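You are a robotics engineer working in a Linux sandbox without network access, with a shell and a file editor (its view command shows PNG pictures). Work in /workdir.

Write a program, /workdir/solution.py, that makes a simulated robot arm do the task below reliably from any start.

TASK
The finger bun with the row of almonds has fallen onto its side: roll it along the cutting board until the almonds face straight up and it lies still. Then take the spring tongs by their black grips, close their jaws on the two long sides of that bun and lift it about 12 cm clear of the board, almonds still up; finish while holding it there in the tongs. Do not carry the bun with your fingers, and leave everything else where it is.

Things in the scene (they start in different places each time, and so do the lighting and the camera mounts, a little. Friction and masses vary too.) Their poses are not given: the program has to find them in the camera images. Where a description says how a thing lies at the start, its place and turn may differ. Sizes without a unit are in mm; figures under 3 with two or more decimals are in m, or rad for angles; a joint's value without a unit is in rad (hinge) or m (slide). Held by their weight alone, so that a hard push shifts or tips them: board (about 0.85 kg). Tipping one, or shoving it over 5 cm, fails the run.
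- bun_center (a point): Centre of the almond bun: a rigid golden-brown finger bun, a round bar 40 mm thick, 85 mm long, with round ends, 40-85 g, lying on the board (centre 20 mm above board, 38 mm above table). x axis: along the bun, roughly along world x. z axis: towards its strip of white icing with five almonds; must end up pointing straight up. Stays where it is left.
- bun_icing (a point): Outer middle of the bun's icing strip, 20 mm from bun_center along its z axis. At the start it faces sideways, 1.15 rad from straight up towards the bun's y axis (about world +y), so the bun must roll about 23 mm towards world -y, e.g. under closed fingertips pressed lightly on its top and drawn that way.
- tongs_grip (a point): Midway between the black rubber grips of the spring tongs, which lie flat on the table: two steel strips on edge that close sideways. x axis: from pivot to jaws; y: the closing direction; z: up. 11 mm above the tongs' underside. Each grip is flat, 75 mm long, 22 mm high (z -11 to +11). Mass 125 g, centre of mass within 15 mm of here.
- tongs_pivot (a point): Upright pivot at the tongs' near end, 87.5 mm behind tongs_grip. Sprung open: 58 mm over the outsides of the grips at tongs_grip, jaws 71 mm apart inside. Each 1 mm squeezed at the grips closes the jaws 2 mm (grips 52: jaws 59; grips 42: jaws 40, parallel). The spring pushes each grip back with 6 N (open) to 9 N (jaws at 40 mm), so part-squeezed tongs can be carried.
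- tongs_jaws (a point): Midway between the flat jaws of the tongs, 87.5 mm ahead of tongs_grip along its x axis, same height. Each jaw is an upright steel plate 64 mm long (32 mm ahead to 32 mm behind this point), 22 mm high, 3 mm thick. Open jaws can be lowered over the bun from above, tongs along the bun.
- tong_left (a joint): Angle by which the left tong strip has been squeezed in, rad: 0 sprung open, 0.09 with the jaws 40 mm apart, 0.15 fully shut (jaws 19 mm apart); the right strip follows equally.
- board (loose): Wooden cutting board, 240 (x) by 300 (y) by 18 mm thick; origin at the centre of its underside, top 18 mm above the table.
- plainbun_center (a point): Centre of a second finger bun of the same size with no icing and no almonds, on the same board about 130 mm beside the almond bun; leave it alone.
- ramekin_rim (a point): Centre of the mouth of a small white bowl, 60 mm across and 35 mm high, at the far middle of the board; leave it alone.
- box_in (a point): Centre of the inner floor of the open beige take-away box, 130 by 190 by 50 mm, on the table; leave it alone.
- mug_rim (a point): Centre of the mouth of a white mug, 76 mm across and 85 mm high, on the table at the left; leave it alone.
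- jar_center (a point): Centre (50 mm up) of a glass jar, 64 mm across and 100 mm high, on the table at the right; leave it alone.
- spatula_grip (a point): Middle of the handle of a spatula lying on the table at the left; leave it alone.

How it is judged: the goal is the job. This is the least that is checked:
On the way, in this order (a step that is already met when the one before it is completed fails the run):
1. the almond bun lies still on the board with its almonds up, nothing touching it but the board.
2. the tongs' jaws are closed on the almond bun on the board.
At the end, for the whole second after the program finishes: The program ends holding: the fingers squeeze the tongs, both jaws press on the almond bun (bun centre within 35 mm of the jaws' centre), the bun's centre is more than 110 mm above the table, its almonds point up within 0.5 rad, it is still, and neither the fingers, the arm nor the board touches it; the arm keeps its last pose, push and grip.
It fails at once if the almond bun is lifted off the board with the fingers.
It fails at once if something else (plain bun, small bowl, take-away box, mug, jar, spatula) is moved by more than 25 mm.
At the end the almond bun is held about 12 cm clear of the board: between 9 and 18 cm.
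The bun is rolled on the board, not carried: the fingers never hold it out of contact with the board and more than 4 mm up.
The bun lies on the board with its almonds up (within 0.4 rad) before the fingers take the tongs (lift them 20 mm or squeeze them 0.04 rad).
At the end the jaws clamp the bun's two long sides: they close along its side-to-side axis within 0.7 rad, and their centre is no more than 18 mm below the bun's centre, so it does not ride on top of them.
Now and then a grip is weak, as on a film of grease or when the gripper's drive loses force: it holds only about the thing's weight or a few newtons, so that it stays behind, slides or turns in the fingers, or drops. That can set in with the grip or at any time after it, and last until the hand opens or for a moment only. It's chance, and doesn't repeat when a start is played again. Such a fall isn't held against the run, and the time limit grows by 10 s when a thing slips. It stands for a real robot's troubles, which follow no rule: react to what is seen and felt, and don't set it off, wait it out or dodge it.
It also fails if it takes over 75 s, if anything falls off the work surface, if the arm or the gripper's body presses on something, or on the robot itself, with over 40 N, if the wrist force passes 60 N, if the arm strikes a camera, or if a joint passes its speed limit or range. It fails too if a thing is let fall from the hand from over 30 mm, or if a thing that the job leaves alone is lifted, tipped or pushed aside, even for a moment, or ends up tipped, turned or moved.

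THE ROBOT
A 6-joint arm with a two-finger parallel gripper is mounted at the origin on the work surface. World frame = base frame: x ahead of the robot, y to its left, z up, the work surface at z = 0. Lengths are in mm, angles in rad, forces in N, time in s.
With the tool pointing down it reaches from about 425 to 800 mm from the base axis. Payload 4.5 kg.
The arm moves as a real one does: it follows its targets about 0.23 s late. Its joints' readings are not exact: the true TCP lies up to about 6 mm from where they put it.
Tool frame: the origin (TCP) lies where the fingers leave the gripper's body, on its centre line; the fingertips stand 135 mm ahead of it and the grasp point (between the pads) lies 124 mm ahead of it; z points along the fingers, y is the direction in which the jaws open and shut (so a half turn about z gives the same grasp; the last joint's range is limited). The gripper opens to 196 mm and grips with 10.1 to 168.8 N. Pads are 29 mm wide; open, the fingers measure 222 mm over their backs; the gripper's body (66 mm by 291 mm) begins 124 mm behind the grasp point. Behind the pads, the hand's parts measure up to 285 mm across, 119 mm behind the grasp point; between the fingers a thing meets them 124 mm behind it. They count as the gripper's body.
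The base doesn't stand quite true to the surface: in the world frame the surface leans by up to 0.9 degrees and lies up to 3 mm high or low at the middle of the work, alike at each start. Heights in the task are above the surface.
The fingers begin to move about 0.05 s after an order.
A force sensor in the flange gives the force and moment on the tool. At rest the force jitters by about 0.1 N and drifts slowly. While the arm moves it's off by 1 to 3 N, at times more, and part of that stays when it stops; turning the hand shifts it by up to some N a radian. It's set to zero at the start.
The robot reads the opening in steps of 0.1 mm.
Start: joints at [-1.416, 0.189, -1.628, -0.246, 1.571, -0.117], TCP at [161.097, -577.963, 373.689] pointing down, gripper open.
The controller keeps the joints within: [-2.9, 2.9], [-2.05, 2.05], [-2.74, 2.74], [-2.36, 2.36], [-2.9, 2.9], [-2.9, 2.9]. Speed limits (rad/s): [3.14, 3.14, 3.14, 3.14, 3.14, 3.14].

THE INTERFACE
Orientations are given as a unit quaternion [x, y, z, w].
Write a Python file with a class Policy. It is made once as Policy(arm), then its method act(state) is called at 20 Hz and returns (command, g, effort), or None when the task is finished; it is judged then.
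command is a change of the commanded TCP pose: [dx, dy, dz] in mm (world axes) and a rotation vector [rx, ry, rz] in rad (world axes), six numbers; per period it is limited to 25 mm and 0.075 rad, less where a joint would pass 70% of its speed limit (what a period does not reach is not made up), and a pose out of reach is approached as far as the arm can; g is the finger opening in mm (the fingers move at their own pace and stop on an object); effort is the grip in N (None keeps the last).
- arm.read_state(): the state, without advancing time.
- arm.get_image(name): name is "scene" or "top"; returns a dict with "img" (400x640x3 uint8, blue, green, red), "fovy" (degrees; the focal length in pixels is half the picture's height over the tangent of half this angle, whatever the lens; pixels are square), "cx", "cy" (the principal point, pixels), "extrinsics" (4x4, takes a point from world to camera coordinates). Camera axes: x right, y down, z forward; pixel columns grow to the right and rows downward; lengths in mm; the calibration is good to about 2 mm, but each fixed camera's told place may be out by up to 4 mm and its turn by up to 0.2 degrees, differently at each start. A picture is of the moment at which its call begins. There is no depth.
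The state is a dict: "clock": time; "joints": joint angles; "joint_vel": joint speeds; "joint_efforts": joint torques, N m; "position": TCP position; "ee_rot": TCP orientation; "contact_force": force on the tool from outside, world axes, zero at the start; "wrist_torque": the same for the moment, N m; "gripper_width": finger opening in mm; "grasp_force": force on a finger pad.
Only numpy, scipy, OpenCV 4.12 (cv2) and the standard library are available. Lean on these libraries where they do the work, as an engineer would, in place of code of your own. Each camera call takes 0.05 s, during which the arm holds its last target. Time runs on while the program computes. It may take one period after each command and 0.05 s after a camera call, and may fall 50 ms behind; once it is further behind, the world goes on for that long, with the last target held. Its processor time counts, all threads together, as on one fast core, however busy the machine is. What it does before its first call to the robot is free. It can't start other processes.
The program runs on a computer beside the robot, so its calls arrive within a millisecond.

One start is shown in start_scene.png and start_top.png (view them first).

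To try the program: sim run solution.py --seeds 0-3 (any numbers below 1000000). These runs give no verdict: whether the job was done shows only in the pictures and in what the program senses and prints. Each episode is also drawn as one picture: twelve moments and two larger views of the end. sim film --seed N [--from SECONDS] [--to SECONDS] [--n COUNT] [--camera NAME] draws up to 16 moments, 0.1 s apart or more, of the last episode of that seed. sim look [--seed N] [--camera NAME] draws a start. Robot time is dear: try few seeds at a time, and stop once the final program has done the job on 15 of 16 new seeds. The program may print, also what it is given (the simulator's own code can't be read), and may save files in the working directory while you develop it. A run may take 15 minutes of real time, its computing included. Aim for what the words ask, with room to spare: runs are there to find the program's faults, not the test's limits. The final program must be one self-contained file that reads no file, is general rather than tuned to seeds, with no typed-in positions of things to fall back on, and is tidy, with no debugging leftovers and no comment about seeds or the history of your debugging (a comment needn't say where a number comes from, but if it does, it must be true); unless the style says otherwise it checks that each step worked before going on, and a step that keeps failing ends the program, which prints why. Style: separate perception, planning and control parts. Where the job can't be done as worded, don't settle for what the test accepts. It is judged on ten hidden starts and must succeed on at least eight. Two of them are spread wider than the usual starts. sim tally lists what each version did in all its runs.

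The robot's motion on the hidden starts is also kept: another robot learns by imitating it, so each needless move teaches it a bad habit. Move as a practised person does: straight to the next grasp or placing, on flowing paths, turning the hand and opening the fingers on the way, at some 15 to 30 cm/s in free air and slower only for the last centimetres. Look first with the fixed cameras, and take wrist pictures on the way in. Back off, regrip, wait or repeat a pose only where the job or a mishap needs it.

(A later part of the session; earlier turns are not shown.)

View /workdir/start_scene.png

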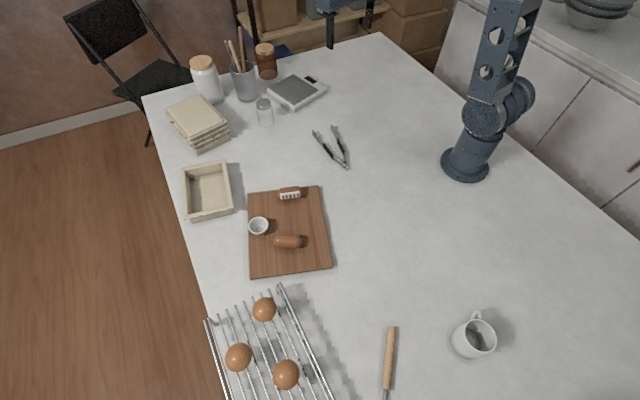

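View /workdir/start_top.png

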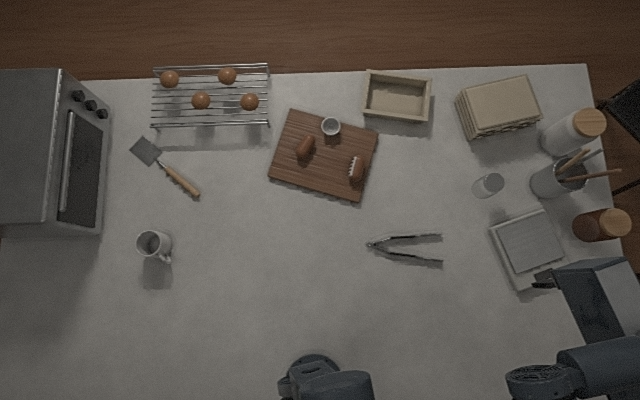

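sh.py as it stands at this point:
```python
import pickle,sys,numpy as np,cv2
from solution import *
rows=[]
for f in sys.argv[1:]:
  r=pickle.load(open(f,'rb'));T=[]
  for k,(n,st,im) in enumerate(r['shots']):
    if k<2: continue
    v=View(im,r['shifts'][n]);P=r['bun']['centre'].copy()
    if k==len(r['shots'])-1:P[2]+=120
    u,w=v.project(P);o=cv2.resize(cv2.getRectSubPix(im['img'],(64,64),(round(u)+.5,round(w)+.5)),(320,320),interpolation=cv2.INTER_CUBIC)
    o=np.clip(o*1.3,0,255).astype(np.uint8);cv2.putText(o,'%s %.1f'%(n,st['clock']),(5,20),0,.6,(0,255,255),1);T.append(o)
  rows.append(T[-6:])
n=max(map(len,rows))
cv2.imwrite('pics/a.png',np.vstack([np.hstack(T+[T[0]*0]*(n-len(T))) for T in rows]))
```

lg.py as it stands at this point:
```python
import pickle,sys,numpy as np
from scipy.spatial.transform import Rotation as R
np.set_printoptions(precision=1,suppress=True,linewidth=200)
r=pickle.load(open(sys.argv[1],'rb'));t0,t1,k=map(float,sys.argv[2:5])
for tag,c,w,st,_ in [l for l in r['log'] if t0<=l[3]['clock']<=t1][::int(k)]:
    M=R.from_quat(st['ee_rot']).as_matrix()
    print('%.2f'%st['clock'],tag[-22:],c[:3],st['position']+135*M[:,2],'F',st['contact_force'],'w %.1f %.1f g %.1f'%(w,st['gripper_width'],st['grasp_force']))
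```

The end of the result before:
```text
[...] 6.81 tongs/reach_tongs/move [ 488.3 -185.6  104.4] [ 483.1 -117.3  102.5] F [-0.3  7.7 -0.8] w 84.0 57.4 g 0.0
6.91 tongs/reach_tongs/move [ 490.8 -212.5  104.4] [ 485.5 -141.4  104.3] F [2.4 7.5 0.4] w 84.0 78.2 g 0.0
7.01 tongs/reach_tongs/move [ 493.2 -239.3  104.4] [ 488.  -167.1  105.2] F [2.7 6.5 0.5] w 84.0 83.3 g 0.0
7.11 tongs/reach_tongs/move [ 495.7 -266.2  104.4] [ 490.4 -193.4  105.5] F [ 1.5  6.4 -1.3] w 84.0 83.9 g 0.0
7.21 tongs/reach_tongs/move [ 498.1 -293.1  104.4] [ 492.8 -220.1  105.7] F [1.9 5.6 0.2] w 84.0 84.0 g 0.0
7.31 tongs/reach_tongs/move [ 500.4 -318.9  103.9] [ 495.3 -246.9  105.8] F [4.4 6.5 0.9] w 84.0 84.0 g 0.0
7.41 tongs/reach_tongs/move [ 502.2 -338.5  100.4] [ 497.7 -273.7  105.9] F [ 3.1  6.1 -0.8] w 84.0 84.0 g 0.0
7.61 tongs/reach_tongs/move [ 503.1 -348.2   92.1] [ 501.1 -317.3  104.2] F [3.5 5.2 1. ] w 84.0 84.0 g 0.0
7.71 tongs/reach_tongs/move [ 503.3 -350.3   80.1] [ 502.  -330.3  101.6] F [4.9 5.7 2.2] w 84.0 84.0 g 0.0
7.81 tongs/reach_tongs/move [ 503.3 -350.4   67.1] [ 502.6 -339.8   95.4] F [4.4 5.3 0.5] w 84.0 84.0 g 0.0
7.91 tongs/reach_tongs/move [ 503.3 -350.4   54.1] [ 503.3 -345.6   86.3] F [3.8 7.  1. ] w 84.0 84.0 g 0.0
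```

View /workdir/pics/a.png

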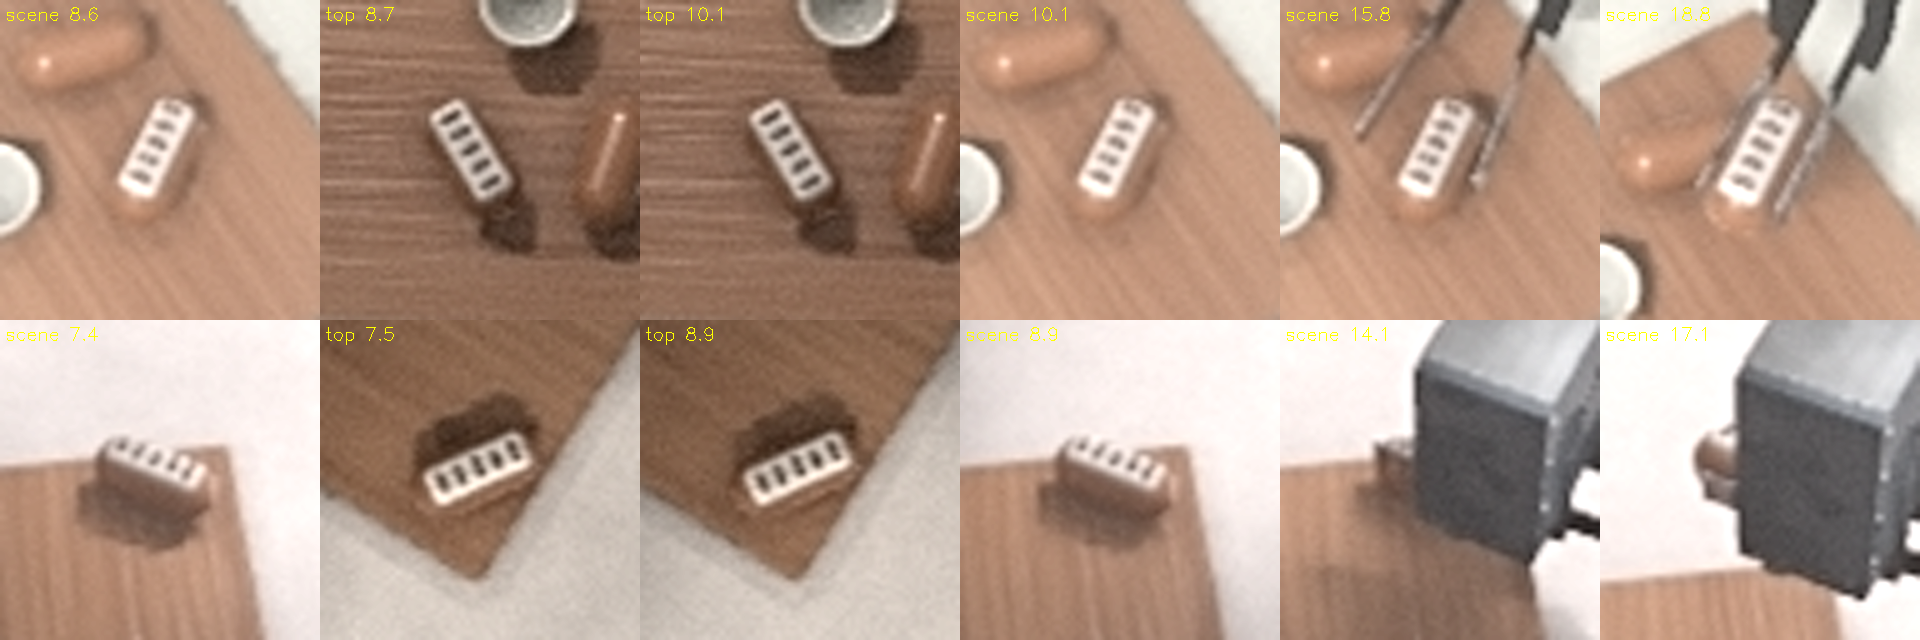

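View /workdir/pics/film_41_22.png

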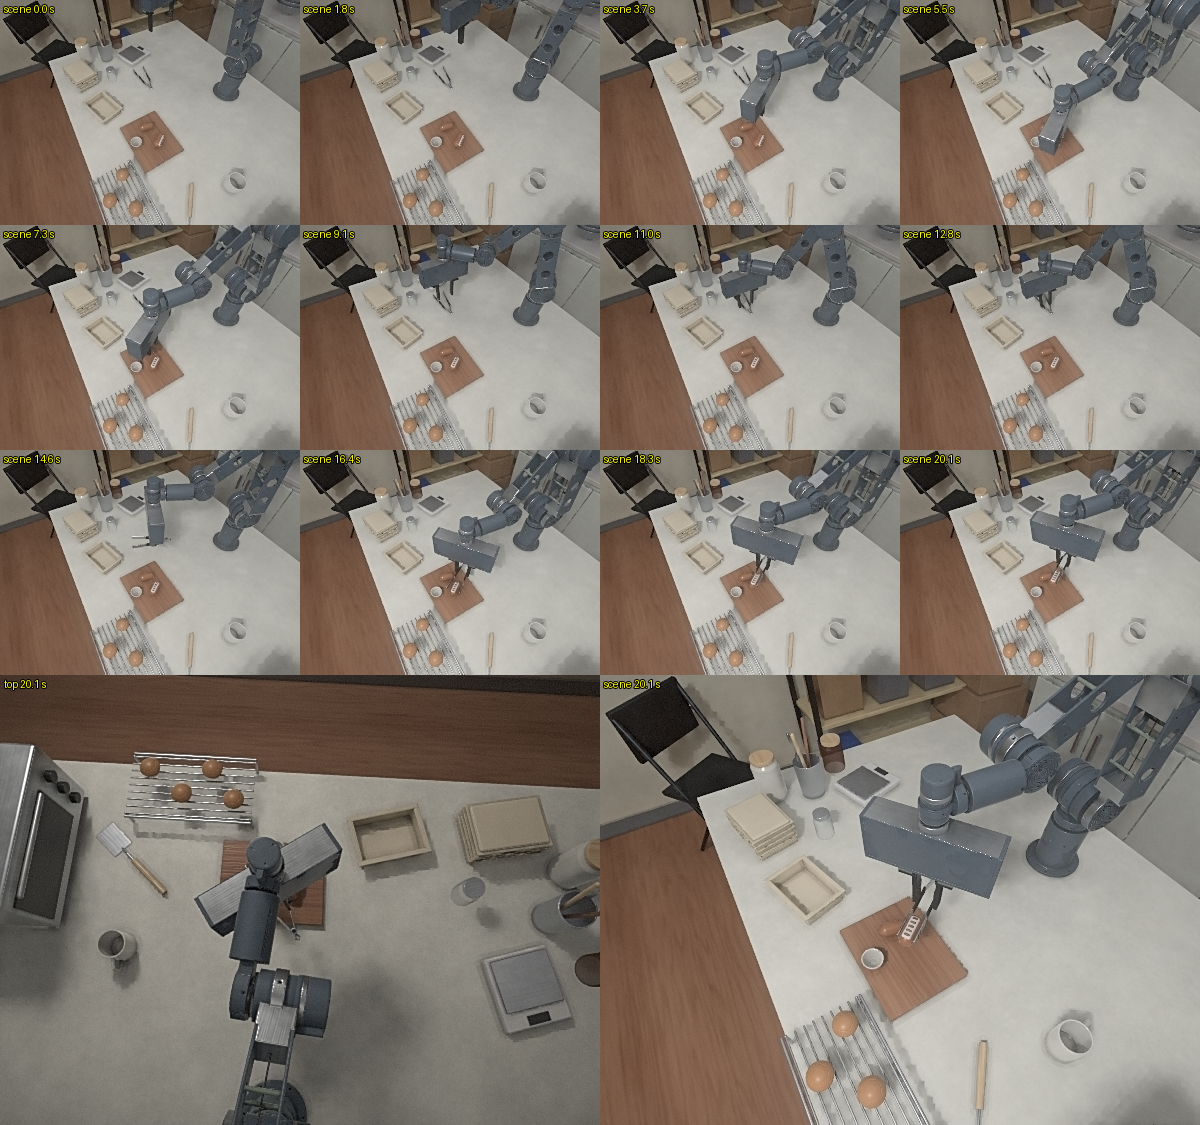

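```bash
cd /workdir; for s in 26 19 33 9 21 0; do sim run dev.py --seeds $s | grep -v "jaw_off\|droop\|^1 run\|printed"; done; python3 sh.py $(ls data/r_* | tail -6)
```

View /workdir/pics/a.png

```text
seed 26: ran (19.25 s, 0.65 s of it while the program computed)
  peaks (forces smoothed over 0.04 s; joint_speed as a share of its limit): {'wrist_N': 15.9, 'joint_speed': 0.52}
    bun Body(centre=array([442.97,  14.69,  38.  ]), yaw=np.float64(0.1450015264471132), roll=np.float64(1.1946461039422263)) tongs Body(centre=array([ 452.37, -396.08,   11.  ]), yaw=np.float64(1.274220726660976), roll=0.0) mug [420.   441.51  85.  ]
    bun Body(centre=array([447.09,  -6.79,  38.  ]), yaw=np.float64(0.15793566628063993), roll=np.float64(0.09178588730949343)) table_z 3.5 pick [ 452.37 -396.08    7.49    1.27    0.      0.  ] clamp [360.82 -21.45  59.85   0.15  -0.04   0.25]
    TABLE [ 452.5  -396.13    3.37] bun [442.97  14.69  38.  ] 3.489504482432693
    data/r_9219353641.pkl width 41.535000000000004 slow [('roll_and_reach_tongs/roll_bun/move', 0.653)]
seed 26 drawn, picture: /workdir/pics/film_43_26.png
seed 19: ran (19.87 s, 0.68 s of it while the program computed)
  peaks (forces smoothed over 0.04 s; joint_speed as a share of its limit): {'wrist_N': 16.7, 'joint_speed': 0.3}
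    bun Body(centre=array([553.76, 121.13,  38.  ]), yaw=np.float64(-0.03602464489052202), roll=np.float64(1.1861779038413274)) tongs Body(centre=array([ 516.85, -307.9 ,   11.  ]), yaw=np.float64(3.718523451440009), roll=0.0) mug [464.   428.38  85.  ]
    bun Body(centre=array([552.44,  97.86,  38.  ]), yaw=np.float64(-0.04544826799410562), roll=np.float64(0.03758020047199529)) table_z 5.6 pick [ 516.85 -307.9     9.65   -2.56    0.      0.  ] clamp [456.82 100.88  86.45  -0.04   0.02   0.5 ]
    TABLE [ 516.87 -308.01    3.98] bun [553.76 121.13  38.  ] 5.645865531705539
    data/r_9219373162.pkl width 41.535000000000004 slow [('roll_and_reach_tongs/roll_bun/move', 0.712)]
seed 19 drawn, picture: /workdir/pics/film_44_19.png
seed 33: ran (19.37 s, 0.67 s of it while the program computed)
  peaks (forces smoothed over 0.04 s; joint_speed as a share of its limit): {'wrist_N': 16.71, 'joint_speed': 0.61}
    bun Body(centre=array([535.49,  78.16,  38.  ]), yaw=np.float64(-0.2617695158240933), roll=np.float64(1.1714780609277153)) tongs Body(centre=array([ 383.28, -367.75,   11.  ]), yaw=np.float64(2.1048285992383424), roll=0.0) mug [408.   445.26  85.  ]
    bun Body(centre=array([528.99,  56.21,  38.  ]), yaw=np.float64(-0.2570487455287639), roll=np.float64(-0.03202074274834864)) table_z 5.4 pick [ 383.28 -367.75    9.35    1.93    0.      0.  ] clamp [444.91  78.17  36.35  -0.26   0.     0.  ]
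    TABLE [ 383.27 -367.77    2.44] bun [535.49  78.16  38.  ] 5.3539141718276255
    attempt 1: the jaws did not close on the bun
    giving up: todo
    data/r_9219391795.pkl width 45.045 slow [('roll_and_reach_tongs/roll_bun/move', 0.682)]
seed 33 drawn, picture: /workdir/pics/film_45_33.png
seed 9: ran (20.72 s, 0.67 s of it while the program computed)
  peaks (forces smoothed over 0.04 s; joint_speed as a share of its limit): {'wrist_N': 11.34, 'joint_speed': 0.22}
    bun Body(centre=array([535.68, 208.31,  38.  ]), yaw=np.float64(0.7166704102203759), roll=np.float64(1.19160600357735)) tongs Body(centre=array([ 561.9 , -409.62,   11.  ]), yaw=np.float64(1.0482229358524486), roll=0.0) mug [418.   401.54  85.  ]
    bun Body(centre=array([550.05, 191.07,  38.  ]), yaw=np.float64(0.710064126121527), roll=np.float64(0.012996429024503875)) table_z 6.1 pick [ 561.9  -409.62   10.13   -2.09    0.      0.  ] clamp [479.32 127.61  37.13  -2.42   0.     0.  ]
    TABLE [ 561.87 -409.75    4.96] bun [535.68 208.31  38.  ] 6.128545279856866
    data/r_9219411526.pkl width 41.535000000000004 slow [('roll_and_reach_tongs/roll_bun/move', 0.713)]
seed 9 drawn, picture: /workdir/pics/film_46_9.png
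seed 21: ran (22.08 s, 0.73 s of it while the program computed)
  peaks (forces smoothed over 0.04 s; joint_speed as a share of its limit): {'wrist_N': 10.5, 'joint_speed': 0.31}
    bun Body(centre=array([579.43, 272.73,  38.  ]), yaw=np.float64(-0.5024170332555997), roll=np.float64(1.1604664694174618)) tongs Body(centre=array([ 482.39, -391.8 ,   11.  ]), yaw=np.float64(0.5612210911369555), roll=0.0) mug [464.   461.19  85.  ]
    bun Body(centre=array([567.95, 252.79,  38.  ]), yaw=np.float64(-0.5013476470336429), roll=np.float64(0.021724104215924817)) table_z 7.0 pick [ 482.39 -391.8    11.03    0.56    0.      0.  ] clamp [491.56 294.52  38.03  -0.5    0.     0.  ]
    TABLE [ 482.44 -391.82    3.42] bun [579.43 272.73  38.  ] 7.027874628335752
    data/r_9219431832.pkl width 41.535000000000004 slow [('roll_and_reach_tongs/roll_bun/move', 0.8)]
seed 21 drawn, picture: /workdir/pics/film_47_21.png
seed 0: ran (19.37 s, 0.68 s of it while the program computed)
  peaks (forces smoothed over 0.04 s; joint_speed as a share of its limit): {'wrist_N': 15.03, 'joint_speed': 0.53}
    bun Body(centre=array([511.66, 109.61,  38.  ]), yaw=np.float64(0.8726655717632699), roll=np.float64(1.183173829034159)) tongs Body(centre=array([ 454.1 , -270.27,   11.  ]), yaw=np.float64(3.084133691284614), roll=0.0) mug [442.   433.57  85.  ]
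    bun Body(centre=array([527.92,  95.14,  38.  ]), yaw=np.float64(0.872339641928462), roll=np.float64(0.0582640405691065)) table_z 5.1 pick [ 454.1  -270.27    9.14   -0.06    0.      0.  ] clamp [473.54  27.37  36.14  -2.27   0.     0.  ]
    TABLE [ 454.19 -270.33    3.36] bun [511.66 109.61  38.  ] 5.135081346811262
    data/r_9219449681.pkl width 41.535000000000004 slow [('roll_and_reach_tongs/roll_bun/move', 0.734)]
seed 0 drawn, picture: /workdir/pics/film_48_0.png
```

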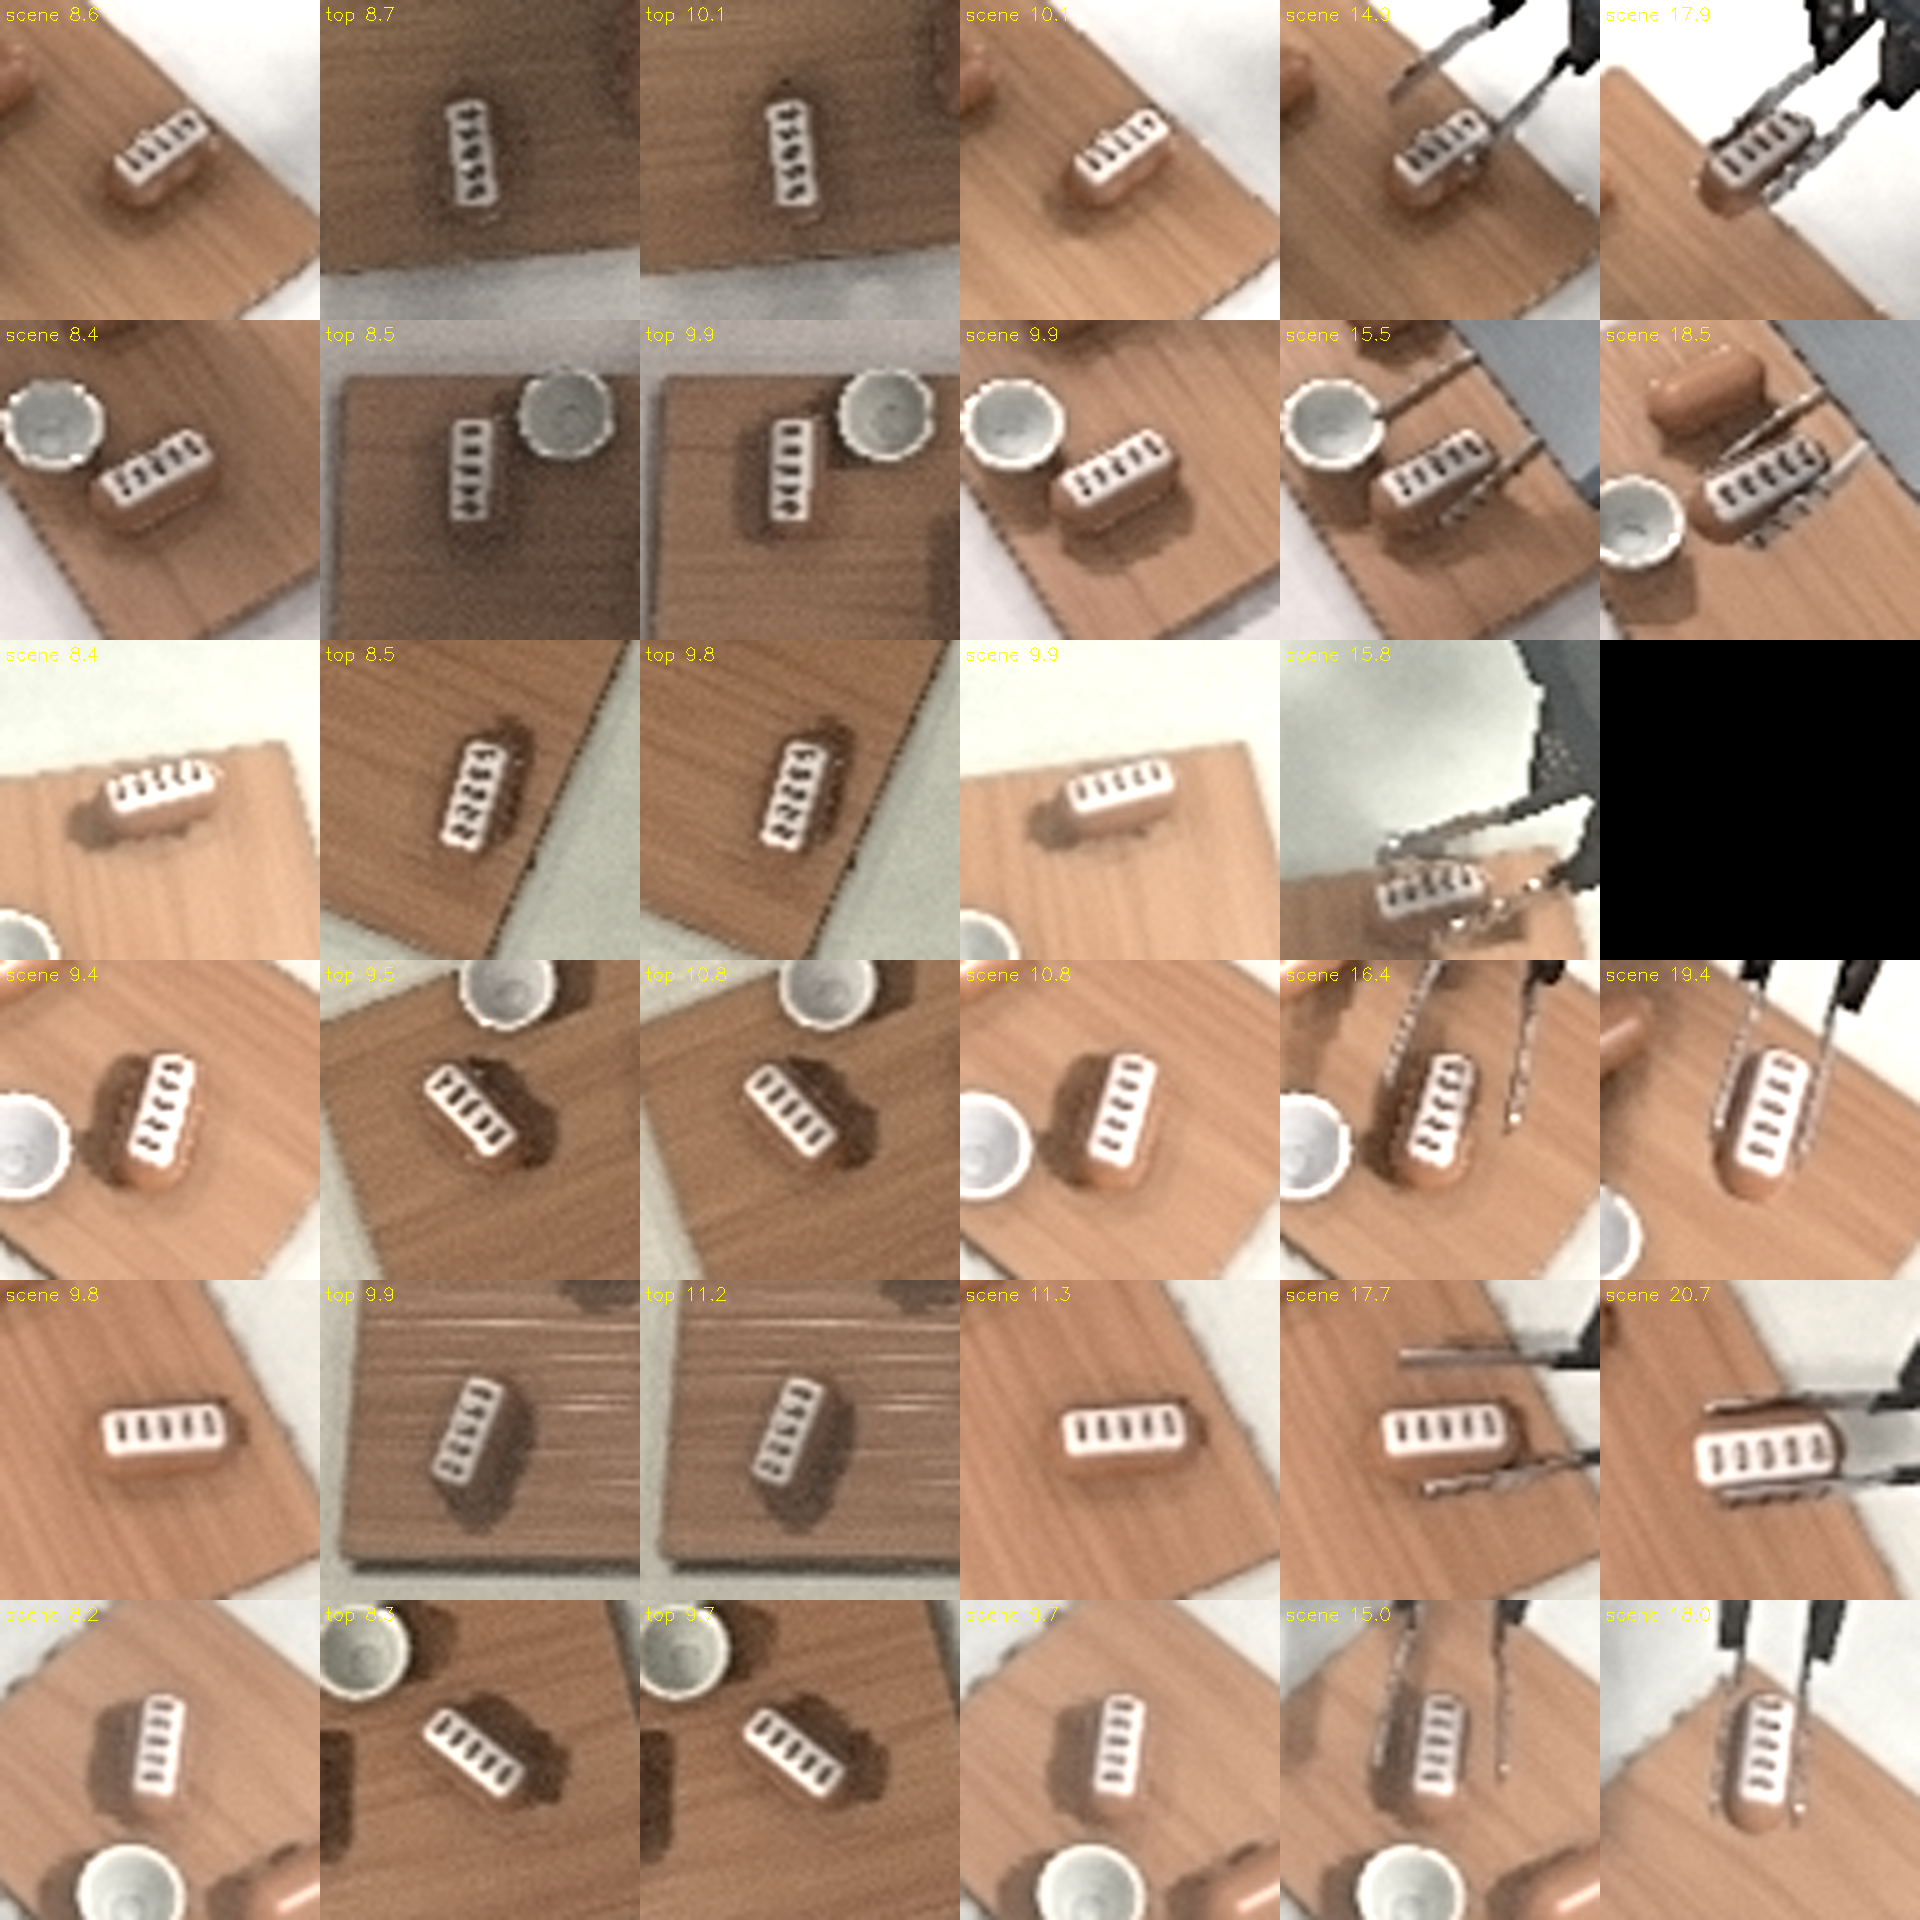

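```bash
cd /workdir; python3 lg.py data/r_9219391795.pkl 11 13.2 2;python3 lg.py data/r_9219391795.pkl 15.5 19 2; sim film --seed 33 --from 11 --to 19 --n 12
```

View /workdir/pics/film_45_33.png

```text
11.02 _take/move [ 383.3 -367.7    3.7] [ 383.2 -367.8    5.4] F [ 1.6 -2.2 -0.1] w 84.0 84.0 g 0.0
11.12 _take/move [ 383.3 -367.7    3.1] [ 383.2 -367.7    4.8] F [ 1.5 -2.3 -0.4] w 84.0 84.0 g 0.0
11.22 _take/move [ 383.3 -367.7    2.5] [ 383.2 -367.8    4.2] F [ 1.5 -2.2  0.1] w 84.0 84.0 g 0.0
11.32 _take/move [ 383.3 -367.7    1.9] [ 383.2 -367.7    3.6] F [ 1.8 -2.  -0.2] w 84.0 84.0 g 0.0
11.42 _take/move [ 383.3 -367.7    1.3] [ 383.3 -367.8    3. ] F [ 1.7 -2.1 -0.3] w 84.0 84.0 g 0.0
11.52 _take/wait [ 383.3 -367.7    6.4] [ 383.3 -367.8    2.4] F [-1.2  0.4  5.9] w 84.0 84.0 g 3.3
11.62 _take/wait [ 383.3 -367.7    6.4] [ 383.3 -367.8    2.4] F [-5.1  3.8 12. ] w 84.0 84.0 g 6.3
11.72 _take/wait [ 383.3 -367.7    6.4] [ 382.7 -367.1    2.8] F [ 1.5 -1.9 -0.5] w 84.0 84.0 g 0.0
11.82 _take/wait [ 383.3 -367.7    6.4] [ 382.8 -367.2    4.3] F [ 1.3 -2.1 -0.2] w 84.0 84.0 g 0.0
11.92 ake/take_tongs/squeeze [ 383.3 -367.7    6.4] [ 383.  -367.4    5.4] F [ 1.5 -2.5  0.1] w 79.5 84.0 g 0.0
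12.02 ake/take_tongs/squeeze [ 383.3 -367.7    6.4] [ 383.1 -367.6    5.9] F [ 1.7 -1.9 -0.2] w 70.5 81.3 g 0.0
12.12 ake/take_tongs/squeeze [ 383.3 -367.7    6.4] [ 383.1 -367.6    6.2] F [ 1.6 -2.2 -0.4] w 61.5 73.1 g 0.0
12.22 ake/take_tongs/squeeze [ 383.3 -367.7    6.4] [ 383.1 -367.7    6.3] F [ 1.2 -2.4 -0.6] w 52.5 64.2 g 0.2
12.32 ake/take_tongs/squeeze [ 383.3 -367.7    6.4] [ 383.1 -367.7    6.4] F [ 1.5 -2.4 -1.2] w 43.5 55.5 g 6.9
12.42 _take/take_tongs/wait [ 383.3 -367.7    6.4] [ 383.1 -367.7    6.4] F [ 1.6 -2.5 -1.2] w 42.0 46.4 g 8.5
12.52 _take/take_tongs/wait [ 383.3 -367.7    6.4] [ 383.1 -367.7    6.5] F [ 1.6 -2.4 -1.6] w 55.0 42.7 g 9.0
12.62 _take/take_tongs/wait [ 383.3 -367.7    6.4] [ 383.1 -367.8    6.5] F [ 1.7 -2.5 -1.7] w 55.0 47.4 g 8.1
12.72 clamp_bun/move [ 383.3 -367.7    6.6] [ 383.1 -367.7    6.5] F [ 1.4 -2.4 -1.5] w 55.0 54.3 g 7.0
12.82 clamp_bun/move [ 383.3 -367.7    9.7] [ 383.1 -367.7    6.5] F [ 1.5 -2.3 -1.6] w 55.0 55.1 g 6.8
12.92 clamp_bun/move [ 383.3 -367.7   19.7] [ 383.1 -367.7    6.9] F [ 1.8 -2.2 -1.8] w 55.0 55.1 g 6.8
13.02 clamp_bun/move [ 383.3 -367.7   36.6] [ 383.  -367.5    9.4] F [ 2.3 -2.1 -2.7] w 55.0 55.2 g 6.8
13.12 clamp_bun/move [ 383.3 -367.7   56.4] [ 383.  -367.6   16.6] F [ 0.8 -2.3 -3.3] w 55.0 55.2 g 6.8
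15.52 clamp_bun/move [444.4  78.5  82.2] [444.6  68.5  99. ] F [-1.   0.3 -0.9] w 55.0 55.2 g 6.8
15.62 clamp_bun/move [444.4  78.5  80.5] [445.1  73.8  93.1] F [ 0.2 -1.  -1.7] w 55.0 55.2 g 6.8
15.72 clamp_bun/move [444.4  78.5  80.4] [445.   76.2  87.7] F [-0.7 -1.5 -1.9] w 55.0 55.2 g 6.8
15.87 clamp_bun/move [444.4  78.5  79.9] [444.6  77.7  82.9] F [-1.1 -1.2 -1.7] w 55.0 55.2 g 6.8
15.97 clamp_bun/move [444.4  78.5  77.1] [444.6  78.   81.6] F [-0.9 -1.  -1.4] w 55.0 55.2 g 6.8
16.07 clamp_bun/move [444.4  78.5  70.9] [444.7  78.3  80.6] F [-1.2 -1.1 -0.9] w 55.0 55.2 g 6.8
16.17 clamp_bun/move [444.4  78.5  62.4] [444.7  78.4  78.2] F [-1.1 -1.8 -0.6] w 55.0 55.2 g 6.8
16.27 clamp_bun/move [444.4  78.5  53.4] [444.7  78.4  73.5] F [-0.9 -2.3  0.2] w 55.0 55.2 g 6.8
16.37 clamp_bun/move [444.4  78.5  45.1] [444.7  78.4  66.7] F [-1.3 -1.6 -0.9] w 55.0 55.2 g 6.8
16.47 clamp_bun/move [444.4  78.5  39.2] [444.6  78.4  58.8] F [-0.9 -1.6 -1.5] w 55.0 55.2 g 6.9
16.57 clamp_bun/move [444.4  78.5  36.7] [444.6  78.4  50.9] F [-0.6 -1.  -1.3] w 55.0 55.2 g 6.9
16.67 clamp_bun/move [444.4  78.5  36.4] [444.4  78.4  44.4] F [-0.7 -1.4 -1.7] w 55.0 55.2 g 6.8
16.77 clamp_bun/arrive/wait [444.4  78.5  36.4] [444.3  78.4  40.3] F [-0.9 -1.3 -2.3] w 55.0 55.2 g 6.8
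16.87 clamp_bun/squeeze [444.4  78.5  36.4] [444.4  78.4  38.2] F [-1.3 -1.5 -1.5] w 50.0 55.2 g 6.8
16.97 clamp_bun/squeeze [444.4  78.5  36.4] [444.5  78.4  37.3] F [-0.9 -1.8 -1. ] w 45.0 51.4 g 7.4
17.07 clamp_bun/squeeze [444.4  78.5  36.4] [444.5  78.3  36.9] F [-1.3 -1.5 -1.5] w 40.0 46.6 g 8.3
17.17 clamp_bun/squeeze [444.4  78.5  36.4] [444.5  78.3  36.7] F [-1.  -1.5 -1.3] w 35.0 45.0 g 27.0
17.27 clamp_bun/wait [444.4  78.5  36.4] [444.5  78.4  36.7] F [-1.3 -1.4 -0.8] w 34.0 45.0 g 27.0
17.37 clamp_bun/wait [444.4  78.5  36.4] [444.5  78.3  36.6] F [-1.2 -1.6 -0.9] w 34.0 45.0 g 27.1
17.47 clamp_bun/wait [444.4  78.5  36.4] [444.5  78.4  36.6] F [-1.4 -1.4 -0.9] w 34.0 45.0 g 27.1
17.57 clamp_bun/wait [444.4  78.5  36.4] [444.4  78.4  36.5] F [-1.2 -1.5 -0.9] w 34.0 45.0 g 27.1
17.67 clamp_bun/wait [444.4  78.5  36.4] [444.5  78.4  36.6] F [-1.1 -1.2 -0.9] w 34.0 45.0 g 27.1
17.77 clamp_bun/wait [444.4  78.5  36.4] [444.5  78.4  36.5] F [-1.  -1.1 -0.9] w 34.0 45.0 g 27.1
17.87 clamp_bun/wait [444.4  78.5  36.4] [444.5  78.4  36.6] F [-0.9 -1.3 -0.9] w 34.0 45.0 g 27.1
17.97 clamp_bun/wait [444.4  78.5  36.4] [444.5  78.4  36.6] F [-0.9 -1.3 -0.9] w 34.0 45.0 g 27.1
18.07  [444.4  78.5  36.4] [444.4  78.4  36.5] F [-1.  -1.1 -0.9] w 34.0 45.0 g 27.1
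picture: /workdir/pics/part_1_33.png
```

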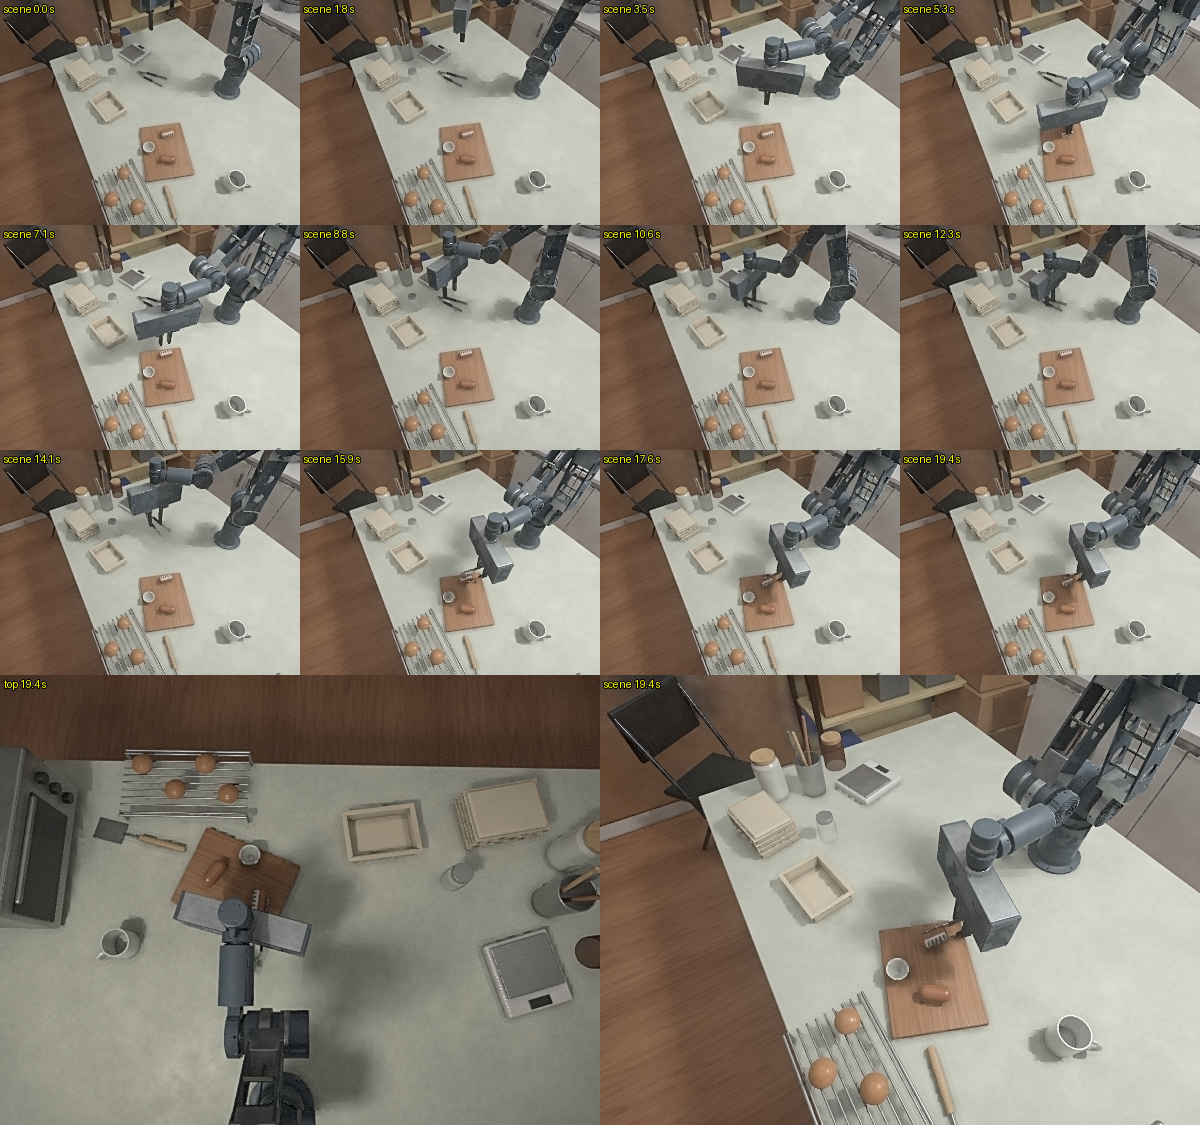

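```bash
cd /workdir; python3 - <<'E'
import cv2
im=cv2.imread('pics/film_45_33.png');a=cv2.resize(im[890:990,890:1020],None,fx=7,fy=7,interpolation=cv2.INTER_CUBIC);b=cv2.resize(im[850:950,190:320],None,fx=7,fy=7,interpolation=cv2.INTER_CUBIC)
cv2.imwrite('pics/b.png',cv2.convertScaleAbs(cv2.hconcat([a,b]),alpha=1.6))
E
```

View /workdir/pics/b.png

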